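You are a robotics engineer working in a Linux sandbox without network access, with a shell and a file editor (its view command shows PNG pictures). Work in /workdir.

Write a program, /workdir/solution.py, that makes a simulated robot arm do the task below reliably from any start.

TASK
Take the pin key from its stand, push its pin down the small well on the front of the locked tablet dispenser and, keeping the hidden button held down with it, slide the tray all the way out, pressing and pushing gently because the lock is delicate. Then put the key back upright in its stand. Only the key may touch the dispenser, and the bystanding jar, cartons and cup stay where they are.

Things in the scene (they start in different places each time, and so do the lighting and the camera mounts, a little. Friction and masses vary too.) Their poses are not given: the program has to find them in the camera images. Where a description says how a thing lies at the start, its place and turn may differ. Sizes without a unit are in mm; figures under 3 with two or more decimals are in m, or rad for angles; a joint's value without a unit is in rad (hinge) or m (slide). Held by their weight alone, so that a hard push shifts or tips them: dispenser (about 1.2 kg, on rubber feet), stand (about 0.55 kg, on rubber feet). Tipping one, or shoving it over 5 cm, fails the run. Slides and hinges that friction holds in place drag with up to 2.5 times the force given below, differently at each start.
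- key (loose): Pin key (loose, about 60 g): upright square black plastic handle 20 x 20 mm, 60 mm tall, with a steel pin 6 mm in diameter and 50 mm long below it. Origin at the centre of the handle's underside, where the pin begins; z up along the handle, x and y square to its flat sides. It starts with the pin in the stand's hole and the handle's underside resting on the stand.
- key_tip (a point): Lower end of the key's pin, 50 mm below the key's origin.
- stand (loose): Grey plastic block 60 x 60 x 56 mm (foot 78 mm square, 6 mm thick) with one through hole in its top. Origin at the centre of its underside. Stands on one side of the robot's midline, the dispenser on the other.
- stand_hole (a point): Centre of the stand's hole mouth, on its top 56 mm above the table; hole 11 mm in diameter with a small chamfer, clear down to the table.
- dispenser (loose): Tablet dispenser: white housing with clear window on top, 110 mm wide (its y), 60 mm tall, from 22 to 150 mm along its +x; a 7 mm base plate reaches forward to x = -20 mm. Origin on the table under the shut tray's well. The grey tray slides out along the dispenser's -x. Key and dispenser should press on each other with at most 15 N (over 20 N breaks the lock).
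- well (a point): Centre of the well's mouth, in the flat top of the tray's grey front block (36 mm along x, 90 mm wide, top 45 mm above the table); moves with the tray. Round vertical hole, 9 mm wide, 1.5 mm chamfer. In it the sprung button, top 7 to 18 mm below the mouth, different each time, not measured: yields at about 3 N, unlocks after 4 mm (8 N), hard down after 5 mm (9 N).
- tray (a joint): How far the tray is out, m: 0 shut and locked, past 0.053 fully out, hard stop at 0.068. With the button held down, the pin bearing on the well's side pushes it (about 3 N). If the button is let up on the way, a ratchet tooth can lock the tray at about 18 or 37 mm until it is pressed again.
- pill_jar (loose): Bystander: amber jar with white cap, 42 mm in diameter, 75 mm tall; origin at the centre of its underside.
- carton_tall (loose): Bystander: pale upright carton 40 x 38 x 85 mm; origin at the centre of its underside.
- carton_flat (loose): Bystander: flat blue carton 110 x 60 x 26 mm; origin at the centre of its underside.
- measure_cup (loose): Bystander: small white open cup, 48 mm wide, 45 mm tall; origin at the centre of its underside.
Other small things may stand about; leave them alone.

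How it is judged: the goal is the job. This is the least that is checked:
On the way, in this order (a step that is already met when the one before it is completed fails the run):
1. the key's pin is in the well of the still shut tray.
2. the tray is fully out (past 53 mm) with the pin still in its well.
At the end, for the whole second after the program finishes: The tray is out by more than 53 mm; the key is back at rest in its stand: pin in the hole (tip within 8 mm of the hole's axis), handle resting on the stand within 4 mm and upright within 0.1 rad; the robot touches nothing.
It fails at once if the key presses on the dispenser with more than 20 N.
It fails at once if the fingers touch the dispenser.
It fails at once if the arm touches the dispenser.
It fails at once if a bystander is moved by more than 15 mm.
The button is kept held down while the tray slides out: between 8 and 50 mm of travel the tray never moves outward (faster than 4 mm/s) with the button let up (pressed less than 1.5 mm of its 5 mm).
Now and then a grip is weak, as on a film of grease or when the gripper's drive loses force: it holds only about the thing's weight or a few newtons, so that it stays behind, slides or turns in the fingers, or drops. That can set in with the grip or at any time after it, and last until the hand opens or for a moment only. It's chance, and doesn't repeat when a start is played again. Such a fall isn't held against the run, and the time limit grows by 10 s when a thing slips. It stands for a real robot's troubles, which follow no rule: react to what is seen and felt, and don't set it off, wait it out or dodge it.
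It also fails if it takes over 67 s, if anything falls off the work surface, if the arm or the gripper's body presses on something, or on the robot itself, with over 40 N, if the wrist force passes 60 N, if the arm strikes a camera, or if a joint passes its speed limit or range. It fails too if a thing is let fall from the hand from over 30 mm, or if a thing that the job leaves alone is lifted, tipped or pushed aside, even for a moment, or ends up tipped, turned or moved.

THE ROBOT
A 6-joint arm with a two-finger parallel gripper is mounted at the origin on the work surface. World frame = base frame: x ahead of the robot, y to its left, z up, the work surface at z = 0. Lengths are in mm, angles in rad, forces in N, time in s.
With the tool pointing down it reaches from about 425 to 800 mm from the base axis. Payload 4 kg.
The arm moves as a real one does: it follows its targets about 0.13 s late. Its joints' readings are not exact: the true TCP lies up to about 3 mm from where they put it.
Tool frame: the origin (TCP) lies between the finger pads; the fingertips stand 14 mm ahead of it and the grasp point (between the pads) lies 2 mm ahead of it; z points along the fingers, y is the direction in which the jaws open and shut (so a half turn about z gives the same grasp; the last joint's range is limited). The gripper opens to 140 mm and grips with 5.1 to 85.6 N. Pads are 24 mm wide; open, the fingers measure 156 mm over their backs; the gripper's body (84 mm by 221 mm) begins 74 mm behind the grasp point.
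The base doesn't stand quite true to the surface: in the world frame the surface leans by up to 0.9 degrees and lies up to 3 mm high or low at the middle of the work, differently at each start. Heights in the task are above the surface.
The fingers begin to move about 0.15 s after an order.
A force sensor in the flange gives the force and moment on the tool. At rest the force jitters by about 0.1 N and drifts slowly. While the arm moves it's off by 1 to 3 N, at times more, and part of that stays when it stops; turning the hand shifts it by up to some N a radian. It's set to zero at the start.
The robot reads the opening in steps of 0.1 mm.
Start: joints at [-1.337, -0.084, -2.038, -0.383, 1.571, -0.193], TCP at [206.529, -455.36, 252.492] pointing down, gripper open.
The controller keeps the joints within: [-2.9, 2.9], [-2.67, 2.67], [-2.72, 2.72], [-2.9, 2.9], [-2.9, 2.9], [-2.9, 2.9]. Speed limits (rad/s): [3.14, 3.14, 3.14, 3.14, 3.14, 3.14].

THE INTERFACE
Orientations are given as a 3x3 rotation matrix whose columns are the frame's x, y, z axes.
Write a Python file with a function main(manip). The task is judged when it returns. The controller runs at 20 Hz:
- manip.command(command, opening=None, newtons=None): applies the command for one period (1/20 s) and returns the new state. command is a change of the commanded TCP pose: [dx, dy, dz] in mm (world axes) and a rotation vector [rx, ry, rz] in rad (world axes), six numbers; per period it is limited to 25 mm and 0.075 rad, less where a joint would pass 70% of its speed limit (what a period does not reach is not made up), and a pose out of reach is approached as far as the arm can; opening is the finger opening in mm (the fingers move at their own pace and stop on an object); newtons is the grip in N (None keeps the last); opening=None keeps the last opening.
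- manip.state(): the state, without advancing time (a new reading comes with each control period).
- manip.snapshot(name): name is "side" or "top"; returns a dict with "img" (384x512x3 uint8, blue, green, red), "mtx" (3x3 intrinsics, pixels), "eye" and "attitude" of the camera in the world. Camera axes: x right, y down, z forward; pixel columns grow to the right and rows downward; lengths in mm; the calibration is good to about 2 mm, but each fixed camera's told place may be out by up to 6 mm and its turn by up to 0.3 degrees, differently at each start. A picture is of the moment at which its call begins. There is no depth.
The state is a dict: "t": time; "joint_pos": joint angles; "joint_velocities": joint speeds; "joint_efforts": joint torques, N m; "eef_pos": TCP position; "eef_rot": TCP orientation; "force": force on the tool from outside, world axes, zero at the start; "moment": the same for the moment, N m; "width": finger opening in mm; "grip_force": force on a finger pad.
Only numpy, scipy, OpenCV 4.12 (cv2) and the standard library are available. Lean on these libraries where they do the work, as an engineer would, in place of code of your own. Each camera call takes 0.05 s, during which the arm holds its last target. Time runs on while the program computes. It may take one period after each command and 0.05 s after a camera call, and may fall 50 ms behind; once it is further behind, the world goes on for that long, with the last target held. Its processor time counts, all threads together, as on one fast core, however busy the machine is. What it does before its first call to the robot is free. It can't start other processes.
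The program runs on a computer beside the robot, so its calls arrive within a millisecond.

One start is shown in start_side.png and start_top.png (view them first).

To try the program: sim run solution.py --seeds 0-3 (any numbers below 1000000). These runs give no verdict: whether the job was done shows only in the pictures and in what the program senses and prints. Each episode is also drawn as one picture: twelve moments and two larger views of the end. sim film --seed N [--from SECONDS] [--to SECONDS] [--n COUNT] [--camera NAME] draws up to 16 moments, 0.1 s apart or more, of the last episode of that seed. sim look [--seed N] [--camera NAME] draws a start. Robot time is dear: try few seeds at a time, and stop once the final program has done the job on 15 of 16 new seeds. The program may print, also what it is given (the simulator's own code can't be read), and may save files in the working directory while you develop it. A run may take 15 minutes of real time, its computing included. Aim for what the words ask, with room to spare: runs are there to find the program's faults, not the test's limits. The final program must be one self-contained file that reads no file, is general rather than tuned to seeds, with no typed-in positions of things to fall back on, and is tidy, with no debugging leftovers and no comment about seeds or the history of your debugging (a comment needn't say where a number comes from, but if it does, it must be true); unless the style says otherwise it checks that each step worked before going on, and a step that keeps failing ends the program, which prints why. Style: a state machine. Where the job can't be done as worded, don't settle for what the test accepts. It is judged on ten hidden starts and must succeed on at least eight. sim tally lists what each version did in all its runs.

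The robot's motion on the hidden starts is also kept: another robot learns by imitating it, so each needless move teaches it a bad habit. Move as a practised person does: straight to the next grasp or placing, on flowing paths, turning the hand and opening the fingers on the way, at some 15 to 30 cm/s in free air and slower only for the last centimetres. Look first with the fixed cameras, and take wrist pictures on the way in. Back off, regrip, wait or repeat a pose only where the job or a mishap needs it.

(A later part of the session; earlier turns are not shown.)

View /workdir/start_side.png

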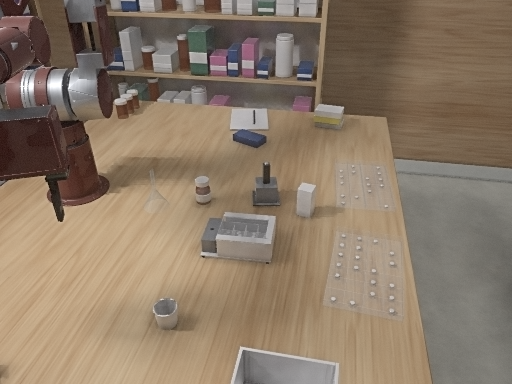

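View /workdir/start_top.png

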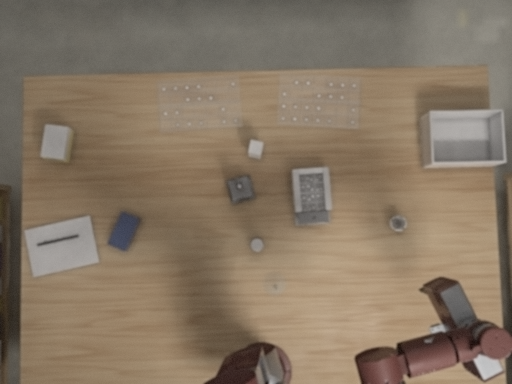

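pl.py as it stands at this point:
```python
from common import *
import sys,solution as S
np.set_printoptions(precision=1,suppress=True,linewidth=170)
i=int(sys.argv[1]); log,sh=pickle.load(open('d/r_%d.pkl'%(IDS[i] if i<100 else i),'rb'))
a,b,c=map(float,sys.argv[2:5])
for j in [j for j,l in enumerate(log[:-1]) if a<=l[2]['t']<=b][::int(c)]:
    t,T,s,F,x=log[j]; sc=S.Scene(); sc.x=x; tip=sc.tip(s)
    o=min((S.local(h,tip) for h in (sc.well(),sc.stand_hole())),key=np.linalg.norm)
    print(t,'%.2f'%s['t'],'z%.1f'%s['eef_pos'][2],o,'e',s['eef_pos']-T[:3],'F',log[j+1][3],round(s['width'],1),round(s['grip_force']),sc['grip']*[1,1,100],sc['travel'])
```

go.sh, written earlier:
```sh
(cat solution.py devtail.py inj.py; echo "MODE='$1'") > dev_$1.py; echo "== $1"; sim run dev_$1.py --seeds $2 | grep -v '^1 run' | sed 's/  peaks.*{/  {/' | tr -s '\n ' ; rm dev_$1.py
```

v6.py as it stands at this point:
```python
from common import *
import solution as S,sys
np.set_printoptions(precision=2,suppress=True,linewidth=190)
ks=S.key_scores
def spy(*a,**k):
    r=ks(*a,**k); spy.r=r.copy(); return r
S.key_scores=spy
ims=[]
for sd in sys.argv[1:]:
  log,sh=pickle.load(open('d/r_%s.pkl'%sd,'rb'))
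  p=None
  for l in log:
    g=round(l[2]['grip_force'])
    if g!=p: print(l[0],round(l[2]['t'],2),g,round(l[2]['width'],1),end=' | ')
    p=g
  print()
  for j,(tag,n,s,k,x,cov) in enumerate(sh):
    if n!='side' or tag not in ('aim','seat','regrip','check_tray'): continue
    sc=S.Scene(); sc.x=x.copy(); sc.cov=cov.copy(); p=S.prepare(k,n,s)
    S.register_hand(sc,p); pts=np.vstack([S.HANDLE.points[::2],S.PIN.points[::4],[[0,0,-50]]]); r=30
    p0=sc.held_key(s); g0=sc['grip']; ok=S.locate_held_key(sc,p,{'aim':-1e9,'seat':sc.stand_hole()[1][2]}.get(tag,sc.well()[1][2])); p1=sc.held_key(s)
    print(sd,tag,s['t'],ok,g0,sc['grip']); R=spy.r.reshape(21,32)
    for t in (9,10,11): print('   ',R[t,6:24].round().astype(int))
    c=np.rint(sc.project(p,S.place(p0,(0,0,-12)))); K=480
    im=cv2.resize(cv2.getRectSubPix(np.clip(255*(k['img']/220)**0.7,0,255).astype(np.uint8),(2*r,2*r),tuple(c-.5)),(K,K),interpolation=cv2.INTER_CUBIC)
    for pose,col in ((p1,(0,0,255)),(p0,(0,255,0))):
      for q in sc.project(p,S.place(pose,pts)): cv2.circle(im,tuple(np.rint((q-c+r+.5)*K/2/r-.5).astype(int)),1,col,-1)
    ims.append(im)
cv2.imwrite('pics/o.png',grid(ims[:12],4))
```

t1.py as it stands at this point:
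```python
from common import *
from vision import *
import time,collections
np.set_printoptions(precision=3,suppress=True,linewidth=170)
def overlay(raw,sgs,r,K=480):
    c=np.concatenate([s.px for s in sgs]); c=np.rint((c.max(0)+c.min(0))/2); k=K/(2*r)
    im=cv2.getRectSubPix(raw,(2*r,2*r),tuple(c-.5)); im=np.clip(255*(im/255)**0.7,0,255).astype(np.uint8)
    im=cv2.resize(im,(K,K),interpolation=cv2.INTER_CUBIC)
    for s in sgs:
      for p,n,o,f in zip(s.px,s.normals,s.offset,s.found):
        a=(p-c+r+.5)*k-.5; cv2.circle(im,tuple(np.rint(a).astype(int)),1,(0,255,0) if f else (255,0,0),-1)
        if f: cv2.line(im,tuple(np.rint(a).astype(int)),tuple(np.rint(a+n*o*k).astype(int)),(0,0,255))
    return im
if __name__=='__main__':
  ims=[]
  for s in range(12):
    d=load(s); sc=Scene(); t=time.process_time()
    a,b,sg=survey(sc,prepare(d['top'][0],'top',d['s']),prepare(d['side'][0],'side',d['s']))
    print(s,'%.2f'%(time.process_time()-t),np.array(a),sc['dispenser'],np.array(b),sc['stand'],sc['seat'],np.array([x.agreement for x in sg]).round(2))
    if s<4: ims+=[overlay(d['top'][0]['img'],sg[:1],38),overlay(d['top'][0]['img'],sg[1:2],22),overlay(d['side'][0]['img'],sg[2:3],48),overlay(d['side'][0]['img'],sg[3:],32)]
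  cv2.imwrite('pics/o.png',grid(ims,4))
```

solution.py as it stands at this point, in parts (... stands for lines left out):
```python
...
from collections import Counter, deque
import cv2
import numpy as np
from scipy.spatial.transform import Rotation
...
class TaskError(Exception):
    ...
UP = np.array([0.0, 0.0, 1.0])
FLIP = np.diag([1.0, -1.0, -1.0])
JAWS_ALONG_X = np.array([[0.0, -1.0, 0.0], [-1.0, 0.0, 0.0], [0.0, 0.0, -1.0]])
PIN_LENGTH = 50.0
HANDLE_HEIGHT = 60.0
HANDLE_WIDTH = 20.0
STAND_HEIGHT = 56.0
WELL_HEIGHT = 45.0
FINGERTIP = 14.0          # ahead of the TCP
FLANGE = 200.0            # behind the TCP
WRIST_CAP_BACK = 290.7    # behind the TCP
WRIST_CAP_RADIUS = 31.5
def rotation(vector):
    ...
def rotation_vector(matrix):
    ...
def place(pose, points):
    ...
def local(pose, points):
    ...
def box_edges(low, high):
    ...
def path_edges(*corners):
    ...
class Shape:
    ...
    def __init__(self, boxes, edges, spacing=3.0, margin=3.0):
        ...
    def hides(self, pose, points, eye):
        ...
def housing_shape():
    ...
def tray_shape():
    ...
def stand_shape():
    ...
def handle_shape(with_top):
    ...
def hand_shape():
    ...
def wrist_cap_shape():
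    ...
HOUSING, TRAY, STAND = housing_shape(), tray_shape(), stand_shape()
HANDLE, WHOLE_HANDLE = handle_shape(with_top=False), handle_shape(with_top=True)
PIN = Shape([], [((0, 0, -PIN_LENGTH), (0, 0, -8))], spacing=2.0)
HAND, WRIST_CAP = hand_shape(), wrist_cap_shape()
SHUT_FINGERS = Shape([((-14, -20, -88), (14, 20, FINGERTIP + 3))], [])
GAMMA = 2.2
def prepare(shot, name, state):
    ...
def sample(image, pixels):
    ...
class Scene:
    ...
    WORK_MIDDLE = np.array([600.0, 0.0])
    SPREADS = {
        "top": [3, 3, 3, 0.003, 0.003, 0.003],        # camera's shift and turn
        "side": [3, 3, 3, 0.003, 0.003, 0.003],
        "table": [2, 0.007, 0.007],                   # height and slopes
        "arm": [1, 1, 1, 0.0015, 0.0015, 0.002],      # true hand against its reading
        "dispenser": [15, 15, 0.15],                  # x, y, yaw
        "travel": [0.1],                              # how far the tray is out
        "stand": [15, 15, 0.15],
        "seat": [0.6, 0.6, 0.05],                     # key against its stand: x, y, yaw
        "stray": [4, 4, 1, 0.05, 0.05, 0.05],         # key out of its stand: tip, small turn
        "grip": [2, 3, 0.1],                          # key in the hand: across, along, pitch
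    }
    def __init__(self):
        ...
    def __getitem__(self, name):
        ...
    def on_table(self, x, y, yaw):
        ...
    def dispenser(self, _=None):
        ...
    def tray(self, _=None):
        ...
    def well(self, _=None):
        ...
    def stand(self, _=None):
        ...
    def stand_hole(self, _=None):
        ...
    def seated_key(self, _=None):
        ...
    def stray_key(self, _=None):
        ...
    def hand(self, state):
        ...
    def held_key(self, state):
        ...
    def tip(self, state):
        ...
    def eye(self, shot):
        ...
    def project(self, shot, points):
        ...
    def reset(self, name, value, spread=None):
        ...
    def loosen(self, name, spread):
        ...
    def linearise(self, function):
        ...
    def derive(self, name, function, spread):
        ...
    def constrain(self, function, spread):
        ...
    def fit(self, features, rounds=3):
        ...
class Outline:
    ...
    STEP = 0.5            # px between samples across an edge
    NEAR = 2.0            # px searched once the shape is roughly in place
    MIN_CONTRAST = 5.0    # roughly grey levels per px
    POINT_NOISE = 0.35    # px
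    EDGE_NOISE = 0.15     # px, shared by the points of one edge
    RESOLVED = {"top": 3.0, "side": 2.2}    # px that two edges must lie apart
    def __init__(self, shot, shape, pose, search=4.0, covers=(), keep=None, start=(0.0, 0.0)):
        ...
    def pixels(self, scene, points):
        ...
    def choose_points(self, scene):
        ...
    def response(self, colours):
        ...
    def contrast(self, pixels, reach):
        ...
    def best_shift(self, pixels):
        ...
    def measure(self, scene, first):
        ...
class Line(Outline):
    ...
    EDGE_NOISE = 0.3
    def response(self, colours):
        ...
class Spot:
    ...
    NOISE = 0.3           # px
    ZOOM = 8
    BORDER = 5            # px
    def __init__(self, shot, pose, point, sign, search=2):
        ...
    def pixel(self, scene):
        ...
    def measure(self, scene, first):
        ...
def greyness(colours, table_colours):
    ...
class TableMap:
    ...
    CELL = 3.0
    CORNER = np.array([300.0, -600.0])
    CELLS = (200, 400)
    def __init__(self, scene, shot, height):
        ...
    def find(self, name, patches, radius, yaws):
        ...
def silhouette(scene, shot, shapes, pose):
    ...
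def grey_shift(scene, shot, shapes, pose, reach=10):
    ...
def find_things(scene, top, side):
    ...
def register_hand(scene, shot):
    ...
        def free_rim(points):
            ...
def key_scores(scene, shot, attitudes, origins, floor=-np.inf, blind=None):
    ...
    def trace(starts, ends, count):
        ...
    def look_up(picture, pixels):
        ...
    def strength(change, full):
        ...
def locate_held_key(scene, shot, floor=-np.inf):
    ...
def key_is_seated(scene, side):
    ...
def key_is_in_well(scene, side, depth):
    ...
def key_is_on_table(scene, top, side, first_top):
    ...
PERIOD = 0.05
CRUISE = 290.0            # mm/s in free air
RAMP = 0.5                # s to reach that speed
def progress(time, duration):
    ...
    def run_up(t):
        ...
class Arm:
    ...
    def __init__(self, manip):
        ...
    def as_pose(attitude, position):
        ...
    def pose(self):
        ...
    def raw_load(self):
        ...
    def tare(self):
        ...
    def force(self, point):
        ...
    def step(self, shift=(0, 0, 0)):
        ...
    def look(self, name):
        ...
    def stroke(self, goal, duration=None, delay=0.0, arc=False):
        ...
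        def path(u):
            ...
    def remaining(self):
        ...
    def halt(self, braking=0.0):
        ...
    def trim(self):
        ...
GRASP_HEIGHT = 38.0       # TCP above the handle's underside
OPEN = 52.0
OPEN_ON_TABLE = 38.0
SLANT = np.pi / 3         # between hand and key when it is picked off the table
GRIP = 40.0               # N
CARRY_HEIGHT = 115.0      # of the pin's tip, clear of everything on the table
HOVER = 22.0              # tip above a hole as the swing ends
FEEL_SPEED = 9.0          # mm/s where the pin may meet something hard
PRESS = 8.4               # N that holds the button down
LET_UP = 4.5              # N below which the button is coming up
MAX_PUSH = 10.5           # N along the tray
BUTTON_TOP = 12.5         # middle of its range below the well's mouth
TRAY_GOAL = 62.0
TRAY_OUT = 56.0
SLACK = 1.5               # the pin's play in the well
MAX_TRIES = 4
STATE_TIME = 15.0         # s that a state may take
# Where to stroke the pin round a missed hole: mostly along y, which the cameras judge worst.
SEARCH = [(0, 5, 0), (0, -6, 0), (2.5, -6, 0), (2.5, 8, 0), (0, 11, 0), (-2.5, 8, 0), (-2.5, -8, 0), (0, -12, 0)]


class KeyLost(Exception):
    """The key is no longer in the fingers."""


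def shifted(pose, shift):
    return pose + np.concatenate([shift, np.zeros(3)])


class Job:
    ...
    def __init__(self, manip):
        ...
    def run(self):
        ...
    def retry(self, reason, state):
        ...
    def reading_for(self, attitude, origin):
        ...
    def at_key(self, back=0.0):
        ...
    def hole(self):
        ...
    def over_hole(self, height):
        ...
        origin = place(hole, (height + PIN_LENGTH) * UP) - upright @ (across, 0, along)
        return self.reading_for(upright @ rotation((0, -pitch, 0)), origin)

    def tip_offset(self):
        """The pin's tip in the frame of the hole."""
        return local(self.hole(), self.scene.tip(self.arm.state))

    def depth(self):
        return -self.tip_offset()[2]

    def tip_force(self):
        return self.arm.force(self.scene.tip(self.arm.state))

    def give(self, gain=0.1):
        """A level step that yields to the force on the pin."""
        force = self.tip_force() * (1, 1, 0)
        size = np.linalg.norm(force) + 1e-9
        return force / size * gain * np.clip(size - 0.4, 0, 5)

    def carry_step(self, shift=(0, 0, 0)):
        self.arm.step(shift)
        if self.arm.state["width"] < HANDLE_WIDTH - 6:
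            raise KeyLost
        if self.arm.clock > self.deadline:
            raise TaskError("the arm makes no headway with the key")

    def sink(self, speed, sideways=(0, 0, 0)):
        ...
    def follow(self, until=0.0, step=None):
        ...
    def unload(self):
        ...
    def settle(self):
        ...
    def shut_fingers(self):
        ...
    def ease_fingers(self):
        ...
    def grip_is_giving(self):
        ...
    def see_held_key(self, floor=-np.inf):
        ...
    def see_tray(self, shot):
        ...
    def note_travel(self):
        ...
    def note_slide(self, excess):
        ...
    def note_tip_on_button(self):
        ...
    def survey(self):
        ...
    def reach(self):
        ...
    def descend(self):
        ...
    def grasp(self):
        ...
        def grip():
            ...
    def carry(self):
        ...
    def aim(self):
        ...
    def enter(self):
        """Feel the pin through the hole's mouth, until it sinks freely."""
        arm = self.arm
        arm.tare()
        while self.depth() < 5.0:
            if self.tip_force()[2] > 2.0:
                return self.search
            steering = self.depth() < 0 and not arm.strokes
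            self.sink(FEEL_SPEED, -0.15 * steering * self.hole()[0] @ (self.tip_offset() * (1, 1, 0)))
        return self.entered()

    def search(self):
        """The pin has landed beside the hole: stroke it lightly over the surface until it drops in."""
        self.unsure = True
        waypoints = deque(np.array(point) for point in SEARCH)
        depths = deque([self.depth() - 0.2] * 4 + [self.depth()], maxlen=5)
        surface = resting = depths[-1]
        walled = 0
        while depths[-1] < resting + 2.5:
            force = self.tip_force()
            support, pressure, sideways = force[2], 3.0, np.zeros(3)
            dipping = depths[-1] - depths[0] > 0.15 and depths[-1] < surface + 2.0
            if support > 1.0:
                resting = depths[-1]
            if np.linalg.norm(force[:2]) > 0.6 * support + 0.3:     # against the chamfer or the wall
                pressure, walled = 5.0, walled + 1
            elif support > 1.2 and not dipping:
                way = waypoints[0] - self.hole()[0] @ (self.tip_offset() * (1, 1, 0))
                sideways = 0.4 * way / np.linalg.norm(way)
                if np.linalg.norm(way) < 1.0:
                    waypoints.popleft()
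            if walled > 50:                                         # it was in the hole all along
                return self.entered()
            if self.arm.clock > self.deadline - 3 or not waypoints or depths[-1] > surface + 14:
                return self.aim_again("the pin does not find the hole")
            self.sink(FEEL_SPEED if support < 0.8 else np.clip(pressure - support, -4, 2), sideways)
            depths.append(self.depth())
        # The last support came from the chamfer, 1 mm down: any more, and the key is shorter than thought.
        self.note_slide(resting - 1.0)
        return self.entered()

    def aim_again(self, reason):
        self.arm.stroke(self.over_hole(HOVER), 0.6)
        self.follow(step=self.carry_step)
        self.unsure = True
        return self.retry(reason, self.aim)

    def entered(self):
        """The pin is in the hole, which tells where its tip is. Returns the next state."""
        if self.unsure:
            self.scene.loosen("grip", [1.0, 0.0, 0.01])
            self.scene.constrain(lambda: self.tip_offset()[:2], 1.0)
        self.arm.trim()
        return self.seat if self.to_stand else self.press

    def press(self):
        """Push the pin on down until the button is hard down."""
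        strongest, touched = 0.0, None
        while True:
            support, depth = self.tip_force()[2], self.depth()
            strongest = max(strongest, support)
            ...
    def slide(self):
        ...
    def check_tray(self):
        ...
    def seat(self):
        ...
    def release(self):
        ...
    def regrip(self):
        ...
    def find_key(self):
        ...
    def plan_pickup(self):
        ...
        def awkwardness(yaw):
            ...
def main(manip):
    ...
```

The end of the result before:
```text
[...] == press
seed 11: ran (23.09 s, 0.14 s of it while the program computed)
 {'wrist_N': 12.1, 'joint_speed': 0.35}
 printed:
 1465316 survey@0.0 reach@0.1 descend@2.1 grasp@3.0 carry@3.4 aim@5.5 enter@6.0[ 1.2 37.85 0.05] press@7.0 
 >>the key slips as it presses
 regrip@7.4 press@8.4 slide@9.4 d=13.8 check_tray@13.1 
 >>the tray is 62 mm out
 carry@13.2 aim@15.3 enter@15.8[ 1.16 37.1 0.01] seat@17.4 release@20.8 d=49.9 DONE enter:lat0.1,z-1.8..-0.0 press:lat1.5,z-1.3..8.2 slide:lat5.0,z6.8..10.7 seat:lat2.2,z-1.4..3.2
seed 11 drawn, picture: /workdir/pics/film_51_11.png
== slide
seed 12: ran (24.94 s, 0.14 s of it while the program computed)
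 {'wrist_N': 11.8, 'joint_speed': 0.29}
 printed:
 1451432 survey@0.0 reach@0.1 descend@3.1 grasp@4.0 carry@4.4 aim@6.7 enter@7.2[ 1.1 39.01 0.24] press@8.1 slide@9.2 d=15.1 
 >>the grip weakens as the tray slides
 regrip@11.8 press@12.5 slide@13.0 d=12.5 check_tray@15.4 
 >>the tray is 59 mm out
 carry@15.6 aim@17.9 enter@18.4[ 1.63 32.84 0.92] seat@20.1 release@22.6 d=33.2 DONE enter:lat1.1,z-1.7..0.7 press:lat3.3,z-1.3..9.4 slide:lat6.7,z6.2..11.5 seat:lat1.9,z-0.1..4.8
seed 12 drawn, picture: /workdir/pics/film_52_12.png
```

```bash
cd /workdir; export OMP_NUM_THREADS=1 OPENBLAS_NUM_THREADS=1; sh go.sh stay_well 13; sh go.sh drop 16; sim tally | tail -5
```

```text
== stay_well
seed 13: ran (49.39 s, 0.24 s of it while the program computed)
 {'wrist_N': 11.76, 'joint_speed': 0.42}
 printed:
 1465629 survey@0.0 reach@0.1 descend@3.5 grasp@4.4 carry@4.8 aim@7.2 enter@7.7[ 0.8 39.27 0.02] press@8.5 slide@9.6 d=13.4 check_tray@13.2 
 >>the tray is 62 mm out
 carry@13.4 
 >>the key left the fingers
 find_key@14.7 plan_pickup@17.4 reach@17.4 descend@19.5 grasp@20.3 carry@20.6 aim@23.9 enter@24.4[ 9.35 38.6 -104.76] search@25.6 seat@31.7 
 >>the pin has landed beside the stand's hole
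 search@31.8 seat@37.0 
 >>the pin has landed beside the stand's hole
 search@37.3 seat@42.3 
 >>the pin has landed beside the stand's hole
 search@42.6 seat@47.9 STOPPED the pin has landed beside the stand's hole (4 times) enter:lat1.2,z-2.1..1.9 press:lat1.8,z-1.3..8.4 slide:lat5.6,z6.5..11.6 seat:lat4.8,z1.6..5.9
seed 13 drawn, picture: /workdir/pics/film_53_13.png
== drop
seed 16: ran (47.75 s, 0.25 s of it while the program computed)
 {'wrist_N': 9.58, 'joint_speed': 0.52}
 printed:
 1463364 survey@0.0 reach@0.1 descend@3.6 grasp@4.5 carry@5.0 
 >>the key left the fingers
 find_key@7.2 plan_pickup@9.8 reach@9.8 descend@11.7 grasp@12.5 carry@12.8 aim@16.6 enter@17.1[ 14.17 38.34 -104.75] seat@19.2 release@23.0 d=51.3 reach@24.0 descend@25.6 grasp@26.5 carry@26.9 aim@29.6 enter@30.1[-0.3 37.46 -0.06] press@31.4 slide@33.0 d=19.1 check_tray@36.6 
 >>the tray is 61 mm out
 carry@36.8 aim@39.5 enter@40.0[-0.32 37.65 -0.02] seat@41.8 release@45.4 d=50.7 DONE enter:lat0.6,z-1.7..0.7 press:lat2.8,z-0.7..8.0 slide:lat4.5,z6.7..9.5 seat:lat2.3,z-0.9..3.9
seed 16 drawn, picture: /workdir/pics/film_54_16.png
version 16, dev_press.py: 1 runs, on seeds 11; peak wrist force 12 N, highest fall 0 mm, largest shift of a thing to be left alone 0 mm
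version 17, dev_slide.py: 1 runs, on seeds 12; peak wrist force 12 N, highest fall 5 mm, largest shift of a thing to be left alone 0 mm
version 18, dev_stay_well.py: 1 runs, on seeds 13; peak wrist force 12 N, highest fall 56 mm, largest shift of a thing to be left alone 0 mm
version 19, dev_drop.py: 1 runs, on seeds 16; peak wrist force 10 N, highest fall 75 mm, largest shift of a thing to be left alone 0 mm
The program as it stands hasn't run.
```

```bash
cd /workdir; export OMP_NUM_THREADS=1 OPENBLAS_NUM_THREADS=1; python3 pl.py 1465629 19.8 21 3 | cut -c1-130;  python3 pl.py 1465629 23.5 34 3 | cut -c1-130; cat > crop.py <<'E'
import pickle,cv2,numpy as np,solution as S,sys
log,sh=pickle.load(open('d/r_%s.pkl'%sys.argv[1],'rb'))
ims=[]
for tag,n,st,r,x,c in sh:
    if n!='side' or st['t']<float(sys.argv[2]): continue
    sc=S.Scene(); sc.x=x
    p=sc.project(dict(r,name=n),st['eef_pos']-[0,0,30])
    im=cv2.getRectSubPix(r['img'],(70,90),tuple(map(float,p))); im=cv2.resize(im,None,fx=5,fy=5,interpolation=cv2.INTER_CUBIC)
    q=(sc.project(dict(r,name=n),sc.tip(st))-p)*5+(174.5,224.5); cv2.circle(im,tuple(q.astype(int)),3,(0,0,255))
    cv2.putText(im,'%s %.1f'%(tag,st['t']),(5,20),0,.7,(0,0,255),2); ims.append(im)
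ims=ims[:8]
while len(ims)%4: ims.append(ims[0]*0)
cv2.imwrite('pics/o.png',np.vstack([np.hstack(ims[i:i+4]) for i in range(0,len(ims),4)]))
E
python3 crop.py 1465629 14
```

View /workdir/pics/o.png

```text
descend 19.84 z63.5 [ 13.4 179.4 -59.1] e [-4.  -3.4  8.9] F [ 0.4  0.3 -1.7] 38.0 0 [ 0.2 39.8 -0.1] [61.7]
descend 19.99 z48.0 [ -34.7 -168.3  -85.5] e [-4.4 -5.6 12.4] F [ 0.3  0.1 -0.9] 38.0 0 [ 0.2 39.8 -0.1] [61.7]
descend 20.14 z29.6 [ -33.7 -159.7 -103.9] e [-3.5 -3.4  6.5] F [ 0.5  0.3 -1.3] 38.0 0 [ 0.2 39.8 -0.1] [61.7]
descend 20.29 z18.7 [ -33.5 -154.6 -114.8] e [-2.   0.2 -1.9] F [ 0.8  0.7 -2.4] 38.0 0 [ 0.2 39.8 -0.1] [61.7]
grasp 20.44 z17.5 [ -33.2 -154.1 -116. ] e [-1.3  0.4 -2.5] F [-2.5 -1.1  2.9] 38.0 2 [ 0.2 39.8 -0.1] [61.7]
grasp 20.59 z18.9 [ -32.3 -154.2 -114.6] e [-0.9  0.3 -1.7] F [ 0.9  0.6 -2.6] 19.8 40 [ 0.2 39.8 -0.1] [61.7]
carry 20.74 z19.3 [ -16.2 -113.6  -45.5] e [-0.9  0.2 -2.2] F [ 1.4  1.3 -2.4] 19.8 40 [   9.1   38.5 -104.7] [61.7]
carry 20.89 z21.2 [ -17.2 -113.7  -43.8] e [ -1.8   0.4 -11.7] F [ 1.8  1.8 -3.5] 19.8 40 [   9.1   38.5 -104.7] [61.7]
carry 23.54 z196.6 [-12.3 -13.   53.3] e [-10.  -11.3  -5.4] F [ 2.   2.7 -6.7] 19.8 40 [   9.1   38.5 -104.7] [61.7]
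carry 23.69 z195.5 [-8.7 -6.9 51.5] e [-8.4 -8.3 -2.1] F [ 2.5  1.8 -7.9] 19.8 40 [   9.1   38.5 -104.7] [61.7]
carry 23.84 z188.4 [-6.4 -2.5 44.5] e [-6.1 -3.   4.1] F [ 2.4  2.1 -7.4] 19.8 40 [   9.1   38.5 -104.7] [61.7]
aim 24.04 z171.3 [-5.6 -2.5 28.3] e [-4.  -0.3  0.6] F [ 2.7  1.1 -9.1] 19.8 40 [   9.3   38.6 -104.8] [61.8]
aim 24.19 z168.5 [-3.1 -1.4 25.6] e [1.3 0.1 4.7] F [ 2.8  1.4 -8.3] 19.8 40 [   9.3   38.6 -104.8] [61.8]
aim 24.34 z166.3 [-0.4  0.3 23.4] e [ 1.   0.5 10.7] F [ 2.5  1.9 -7.2] 19.8 40 [   9.3   38.6 -104.8] [61.8]
enter 24.49 z156.4 [ 1.3  0.9 13.6] e [1.1 0.6 5.9] F [-0.   0.1 -0.5] 19.8 40 [   9.3   38.6 -104.8] [61.8]
enter 24.64 z152.7 [2.5 1.5 9.9] e [2.8 1.  3.6] F [ 0.2 -0.5 -0.9] 19.8 40 [   9.3   38.6 -104.8] [61.8]
enter 24.79 z153.0 [ 2.9  1.9 10.2] e [4.4 1.4 5.2] F [ 0.2 -0.4 -0.5] 19.8 40 [   9.3   38.6 -104.8] [61.8]
enter 24.94 z150.9 [1.5 0.3 8.1] e [4.  0.8 4.5] F [ 0.2 -0.5 -0.9] 19.8 40 [   9.3   38.6 -104.8] [61.8]
enter 25.09 z149.5 [ 0.8 -0.5  6.7] e [3.5 0.1 4.5] F [ 0.2 -0.3 -0.5] 19.8 40 [   9.3   38.6 -104.8] [61.8]
enter 25.24 z148.0 [ 0.2 -0.6  5.2] e [ 3.1 -0.1  4.3] F [ 0.1 -0.3 -0.5] 19.8 40 [   9.3   38.6 -104.8] [61.8]
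enter 25.39 z146.4 [-0.3 -0.3  3.5] e [2.7 0.2 4. ] F [ 0.1 -0.3 -0.6] 19.8 40 [   9.3   38.6 -104.8] [61.8]
enter 25.54 z145.5 [-0.2 -0.1  2.7] e [2.6 0.3 4.5] F [-1.  -0.5  1.9] 19.8 40 [   9.3   38.6 -104.8] [61.8]
search 25.69 z145.1 [0.3 0.1 2.3] e [3.4 0.5 4.5] F [-2.8 -0.8  4.9] 19.8 40 [   9.3   38.6 -104.8] [61.8]
search 25.84 z145.0 [0.3 0.1 2.3] e [4.1 0.7 4.1] F [-2.5 -0.8  5.4] 19.8 40 [   9.3   38.6 -104.8] [61.8]
search 25.99 z144.9 [-0.3 -0.2  2.1] e [3.7 0.3 3.7] F [ 0.4 -0.3  4.7] 19.8 40 [   9.3   38.6 -104.8] [61.8]
search 26.14 z145.0 [-0.7 -0.2  2.2] e [ 3.2 -0.3  3.6] F [ 1.5 -0.9  3.9] 19.8 40 [   9.3   38.6 -104.8] [61.8]
search 26.29 z144.9 [-1.1  0.1  2.1] e [ 2.4 -0.3  3.4] F [ 1.8 -2.1  4.2] 19.8 40 [   9.3   38.6 -104.8] [61.8]
search 26.44 z145.1 [-0.9  0.5  2.3] e [ 2.4 -0.5  3.4] F [-0.1 -3.2  4.3] 19.8 40 [   9.3   38.6 -104.8] [61.8]
search 26.59 z145.1 [-0.6  0.8  2.3] e [2.9 0.6 3.5] F [-0.8 -4.   5.1] 19.8 40 [   9.3   38.6 -104.8] [61.8]
search 26.74 z145.3 [-0.7  1.4  2.5] e [3.1 2.1 3.7] F [-0.2 -2.9  5. ] 19.8 40 [   9.3   38.6 -104.8] [61.8]
search 26.89 z145.3 [-0.7  1.1  2.5] e [2.8 1.2 3.4] F [ 0.9 -2.1  5.2] 19.8 40 [   9.3   38.6 -104.8] [61.8]
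search 27.04 z145.2 [-0.8  1.   2.4] e [2.5 0.6 3. ] F [ 1.4 -1.9  5.5] 19.8 40 [   9.3   38.6 -104.8] [61.8]
search 27.19 z145.2 [-0.6  1.1  2.4] e [ 2.4 -0.   2.6] F [ 0.3 -2.1  5.7] 19.8 40 [   9.3   38.6 -104.8] [61.8]
search 27.34 z145.2 [-0.5  1.3  2.4] e [ 2.6 -0.5  2.2] F [-0.3 -2.5  5.9] 19.8 40 [   9.3   38.6 -104.8] [61.8]
search 27.49 z145.2 [-0.6  1.4  2.4] e [ 2.6 -0.8  1.8] F [-0.1 -3.2  5.7] 19.8 40 [   9.3   38.6 -104.8] [61.8]
search 27.64 z145.3 [-0.8  1.5  2.5] e [ 2.5 -0.5  1.6] F [ 0.5 -4.   4.5] 19.8 40 [   9.3   38.6 -104.8] [61.8]
search 27.79 z145.4 [-0.9  1.8  2.6] e [2.3 0.7 1.9] F [ 0.5 -3.3  3.8] 19.8 40 [   9.3   38.6 -104.8] [61.8]
search 27.94 z145.6 [-1.1  2.4  2.8] e [2.3 2.  2.3] F [ 0.3 -2.8  2.4] 19.8 40 [   9.3   38.6 -104.8] [61.8]
search 28.09 z145.7 [-0.9  2.1  2.8] e [2.3 1.8 2.6] F [ 0.1 -1.4  2.1] 19.8 40 [   9.3   38.6 -104.8] [61.8]
search 28.24 z145.7 [-0.8  2.   2.9] e [2.3 0.6 2.8] F [-0.1 -0.5  1.9] 19.8 40 [   9.3   38.6 -104.8] [61.8]
search 28.39 z145.7 [-0.6  2.   2.9] e [ 2.6 -0.5  2.9] F [-1.3 -1.   2. ] 19.8 40 [   9.3   38.6 -104.8] [61.8]
search 28.54 z145.7 [-0.6  2.4  2.9] e [3.  0.3 3.2] F [-0.8 -1.6  2. ] 19.8 40 [   9.3   38.6 -104.8] [61.8]
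search 28.69 z145.7 [-0.6  2.4  2.9] e [3.2 0.3 3.4] F [-0.8 -1.6  2.2] 19.8 40 [   9.3   38.6 -104.8] [61.8]
search 28.84 z145.7 [-0.7  2.5  2.9] e [3.2 0.8 3.7] F [-0.3 -1.8  2.1] 19.8 40 [   9.3   38.6 -104.8] [61.8]
search 28.99 z145.6 [-0.7  2.4  2.8] e [3.1 0.7 3.9] F [ 0.1 -1.6  3. ] 19.8 40 [   9.3   38.6 -104.8] [61.8]
search 29.14 z145.6 [-0.8  2.4  2.8] e [ 3.1 -0.1  3.8] F [ 0.3 -1.5  3.6] 19.8 40 [   9.3   38.6 -104.8] [61.8]
search 29.29 z145.5 [-1.   2.6  2.7] e [ 2.9 -0.5  3.6] F [ 1.1 -2.9  3.8] 19.8 40 [   9.3   38.6 -104.8] [61.8]
search 29.44 z145.5 [-1.   2.8  2.7] e [2.8 0.6 3.8] F [ 0.5 -3.8  4.4] 19.8 40 [   9.3   38.6 -104.8] [61.8]
search 29.59 z145.4 [-0.8  2.9  2.7] e [2.9 1.7 3.8] F [-0.5 -4.1  5. ] 19.8 40 [   9.3   38.6 -104.8] [61.8]
search 29.74 z145.4 [-0.7  2.6  2.7] e [3.1 1.9 3.7] F [-0.4 -2.9  5.1] 19.8 40 [   9.3   38.6 -104.8] [61.8]
search 29.89 z145.4 [-0.7  2.5  2.6] e [3.1 1.2 3.3] F [ 0.2 -2.5  5.4] 19.8 40 [   9.3   38.6 -104.8] [61.8]
search 30.04 z145.4 [-0.8  2.4  2.6] e [3.1 0.6 3. ] F [ 0.8 -2.2  5.4] 19.8 40 [   9.3   38.6 -104.8] [61.8]
search 30.19 z145.4 [-1.   2.5  2.6] e [2.7 0.2 2.7] F [ 1.5 -2.6  4.8] 19.8 40 [   9.3   38.6 -104.8] [61.8]
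search 30.34 z145.5 [-1.   2.7  2.7] e [2.5 0.4 2.6] F [ 1.1 -3.5  4.5] 19.8 40 [   9.3   38.6 -104.8] [61.8]
search 30.49 z145.5 [-1.   2.8  2.7] e [2.4 1.4 2.7] F [ 0.9 -4.2  4. ] 19.8 40 [   9.3   38.6 -104.8] [61.8]
search 30.64 z145.6 [-0.7  2.7  2.7] e [2.5 2.1 2.9] F [-0.5 -3.1  3.7] 19.8 40 [   9.3   38.6 -104.8] [61.8]
search 30.79 z145.6 [-0.5  2.3  2.8] e [2.7 1.9 3.1] F [-0.3 -1.5  3.3] 19.8 40 [   9.3   38.6 -104.8] [61.8]
search 30.94 z145.6 [-0.5  2.2  2.8] e [2.8 0.8 3. ] F [-0.3 -0.6  3.7] 19.8 40 [   9.3   38.6 -104.8] [61.8]
search 31.09 z145.5 [-0.5  2.   2.7] e [ 2.8 -0.4  2.8] F [ 0.4 -0.   4.5] 19.8 40 [   9.3   38.6 -104.8] [61.8]
search 31.24 z145.5 [-0.7  2.3  2.7] e [ 2.8 -1.   2.6] F [ 0.6 -1.6  4.4] 19.8 40 [   9.3   38.6 -104.8] [61.8]
search 31.39 z145.5 [-1.   2.7  2.7] e [ 2.7 -0.6  2.6] F [ 0.7 -3.5  3.5] 19.8 40 [   9.3   38.6 -104.8] [61.8]
search 31.54 z145.6 [-1.   2.8  2.8] e [2.6 0.4 2.9] F [ 0.4 -3.9  3.2] 19.8 40 [   9.3   38.6 -104.8] [61.8]
search 31.69 z145.7 [-1.2  3.9  2.9] e [2.6 2.1 3.3] F [ 0.2 -2.2  2.1] 19.8 40 [   9.3   38.6 -104.8] [61.8]
seat 31.84 z145.7 [0.7 1.  3.6] e [-0.   0.7  1.1] F [-0.4 -1.   3.2] 19.8 40 [  10.6   38.6 -104.3] [61.8]
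search 31.99 z145.5 [1.1 0.7 3.5] e [0.4 0.5 0.8] F [-1.8  0.3  5.7] 19.8 40 [  10.6   38.6 -104.3] [61.8]
search 32.14 z145.5 [1.1 0.6 3.4] e [ 0.8 -0.5  0.3] F [-1.   1.   6.1] 19.8 40 [  10.6   38.6 -104.3] [61.8]
search 32.29 z145.6 [0.7 0.6 3.5] e [ 0.9 -1.7 -0.1] F [1.2 0.6 5. ] 19.8 40 [  10.6   38.6 -104.3] [61.8]
search 32.44 z145.6 [0.1 0.8 3.5] e [ 0.1 -2.  -0.1] F [ 3.1 -0.7  3.5] 19.8 40 [  10.6   38.6 -104.3] [61.8]
search 32.59 z145.7 [0.2 1.1 3.6] e [-0.4 -1.4  0.2] F [ 1.9 -1.7  2.9] 19.8 40 [  10.6   38.6 -104.3] [61.8]
search 32.74 z145.6 [0.5 1.3 3.5] e [-0.2 -1.2  0.3] F [-0.  -2.   4.7] 19.8 40 [  10.6   38.6 -104.3] [61.8]
search 32.89 z145.6 [0.6 1.4 3.5] e [ 0.3 -1.2  0.1] F [-1.2 -3.   4.8] 19.8 40 [  10.6   38.6 -104.3] [61.8]
search 33.04 z145.6 [0.6 1.5 3.5] e [ 0.6 -0.4  0.1] F [-1.4 -3.2  5. ] 19.8 40 [  10.6   38.6 -104.3] [61.8]
search 33.19 z145.5 [0.5 1.3 3.4] e [ 0.7 -0.5 -0.2] F [ 0.4 -2.6  5.2] 19.8 40 [  10.6   38.6 -104.3] [61.8]
search 33.34 z145.6 [0.2 1.2 3.5] e [ 0.2 -0.3 -0.1] F [ 1.9 -2.5  3.5] 19.8 40 [  10.6   38.6 -104.3] [61.8]
search 33.49 z145.6 [0.2 1.2 3.5] e [-0.3  0.2  0.1] F [ 2.3 -2.3  3. ] 19.8 40 [  10.6   38.6 -104.3] [61.8]
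search 33.64 z145.6 [0.6 0.9 3.5] e [-0.4 -0.1  0.3] F [ 0.8 -1.4  3.4] 19.8 40 [  10.6   38.6 -104.3] [61.8]
search 33.79 z145.6 [0.8 0.9 3.5] e [-0.  -1.1  0. ] F [-0.5 -0.7  5.3] 19.8 40 [  10.6   38.6 -104.3] [61.8]
search 33.94 z145.5 [0.8 1.  3.4] e [ 0.5 -2.1 -0.4] F [-0.7 -0.6  6.2] 19.8 40 [  10.6   38.6 -104.3] [61.8]
```

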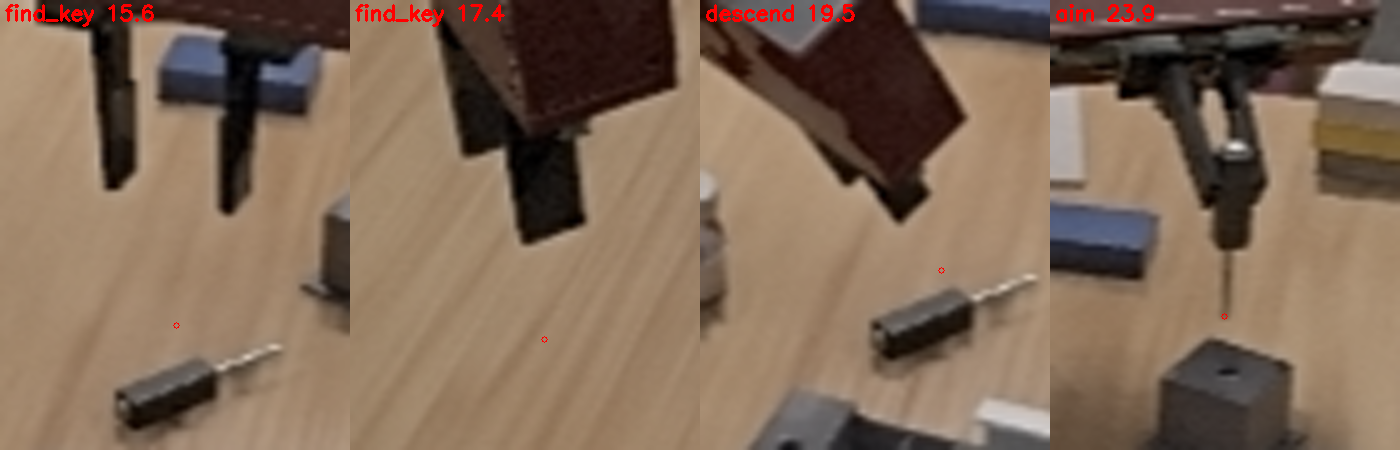

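```bash
cd /workdir; export OMP_NUM_THREADS=1 OPENBLAS_NUM_THREADS=1; python3 - <<'E'
exec(open('ed.py').read())
between("# Where to stroke the pin round","\n\nclass KeyLost",'''# Where to dab the pin round a missed hole: first along y, which the cameras judge worst.
SEARCH = np.array([(0, 5, 0), (0, -5, 0), (4.5, -2.5, 0), (4.5, 2.5, 0),
                   (-4.5, 2.5, 0), (-4.5, -2.5, 0), (0, -10, 0), (0, 10, 0)])
''')
between("    def give(self","    def carry_step",'''    def give(self):
        """A level step that yields to the force on the pin; smaller for a slanted hand, which is stiffer."""
        force = self.tip_force() * (1, 1, 0)
        size = np.linalg.norm(force) + 1e-9
        return force / size * (0.04 if self.grip_pitch else 0.1) * np.clip(size - 0.4, 0, 5)

''')
rep('''    def depth(self):''','''    def miss(self):
        """The level offset of the pin's tip from the hole's axis, in world axes."""
        return self.hole()[0] @ (self.tip_offset() * (1, 1, 0))

    def depth(self):''')
rep("-0.15 * steering * self.hole()[0] @ (self.tip_offset() * (1, 1, 0)))","-0.15 * steering * self.miss())")
between("    def search(self):","    def aim_again",'''    def search(self):
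        """The pin has landed beside the hole: dab it round about until it drops in."""
        arm, surface = self.arm, self.depth()
        self.unsure = True
        if self.dab(surface, self.miss()):
            return self.entered()
        for spot in SEARCH:
            self.deadline = arm.clock + STATE_TIME
            arm.stroke(shifted(arm.goal, (self.depth() - surface + 3.5) * UP), 0.2)
            arm.stroke(shifted(arm.goal, spot - self.miss()), 0.4, delay=0.15)
            while arm.remaining() > 0:
                self.carry_step()
                force = self.tip_force()
                if force[2] < 1.5 and np.linalg.norm(force[:2]) > 3.0:      # it was in the hole all along
                    arm.halt()
                    self.settle()
                    return self.entered()
            if self.dab(surface, spot):
                return self.entered()
        return self.aim_again("the pin does not find the hole")

''')
rep('''    def aim_again(self, reason):
        self.arm.stroke(self.over_hole(HOVER), 0.6)
        self.follow(step=self.carry_step)
        self.unsure = True
        return self.retry(reason, self.aim)

    def entered(self):
        """The pin is in the hole, which tells where its tip is. Returns the next state."""
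        if self.unsure:
            self.scene.loosen("grip", [1.0, 0.0, 0.01])
            self.scene.constrain(lambda: self.tip_offset()[:2], 1.0)
        self.arm.trim()
        return self.seat if self.to_stand else self.press

''','')
rep('''    # States.
''','''    def dab(self, surface, spot):
        """Press the pin lightly on a spot, letting a chamfer lead it; True if it sinks past `surface`."""
        loaded, touched = deque(maxlen=8), False
        while self.depth() < surface + 3.5:
            support = self.tip_force()[2]
            touched = touched or support > 1.0
            if support > 2.0:
                loaded.append(self.depth())
                if len(loaded) == loaded.maxlen and loaded[-1] - loaded[0] < 0.3:
                    return False
            steering = not touched and self.depth() < surface - 0.5
            self.sink(FEEL_SPEED if support < 1.0 else np.clip(4.0 - support, -4, 2),
                      0.15 * steering * (spot - self.miss()))
        self.note_slide(surface - 0.5)
        return True

    def aim_again(self, reason):
        """Draw the pin back for another try. Returns the next state."""
        self.arm.stroke(self.over_hole(HOVER), 0.6)
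        self.follow(step=self.carry_step)
        self.unsure = True
        return self.retry(reason, self.aim)

    def entered(self):
        """The pin is in the hole, which tells where its tip is. Returns the next state."""
        if self.unsure:
            self.scene.loosen("grip", [1.0, 0.0, 0.01])
            self.scene.constrain(lambda: self.tip_offset()[:2], 1.0)
        self.arm.trim()
        return self.seat if self.to_stand else self.press

    # States.
''')
save()
E
cat >> inj.py <<'E'
_inj=inject
def inject(job,tag,c,o,n):
    if MODE!='miss': return _inj(job,tag,c,o,n)
    if tag=='aim' and ST.get(job.to_stand) is None:
        ST[job.to_stand]=1; job.scene.x[job.scene.index['stand' if job.to_stand else 'dispenser'][:2]]+=(4,-3.5) if job.to_stand else (1,5)
    return c,o,n
E
sh go.sh stay_well 13; sh go.sh miss 18
```

```text
== stay_well
seed 13: ran (32.31 s, 0.26 s of it while the program computed)
 {'wrist_N': 11.37, 'joint_speed': 0.5}
 printed:
 1465629 survey@0.0 reach@0.1 descend@3.5 grasp@4.4 carry@4.8 aim@7.1 enter@7.6[ 0.91 39.21 -0.01] press@8.5 slide@9.6 d=13.3 check_tray@13.2 
 >>the tray is 62 mm out
 carry@13.4 
 >>the key left the fingers
 find_key@14.7 plan_pickup@17.4 reach@17.4 descend@19.5 grasp@20.3 carry@20.7 aim@24.1 enter@24.6[ 10.05 38.84 -104.83] search@26.3 seat@27.0 release@30.0 d=44.7 DONE enter:lat3.6,z-1.6..1.7 press:lat1.5,z-1.0..7.8 slide:lat5.6,z6.5..11.4 seat:lat3.9,z-1.0..6.9
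seed 13 drawn, picture: /workdir/pics/film_55_13.png
== miss
seed 18: ran (29.51 s, 0.16 s of it while the program computed)
 {'wrist_N': 10.75, 'joint_speed': 0.27}
 printed:
 1461905 survey@0.0 reach@0.1 descend@3.8 grasp@4.7 carry@5.1 aim@7.7 enter@8.2[ 1.55 39.14 0.17] search@8.4 press@11.5 slide@13.1 d=19.0 check_tray@16.7 
 >>the tray is 62 mm out
 carry@16.9 aim@19.4 enter@19.9[-0.06 41.29 -2.08] search@21.3 seat@23.7 release@27.2 d=49.9 DONE enter:lat1.0,z-1.2..1.4 press:lat1.3,z-0.8..8.1 slide:lat5.4,z6.3..10.8 seat:lat3.3,z-0.9..5.0
seed 18 drawn, picture: /workdir/pics/film_56_18.png
```

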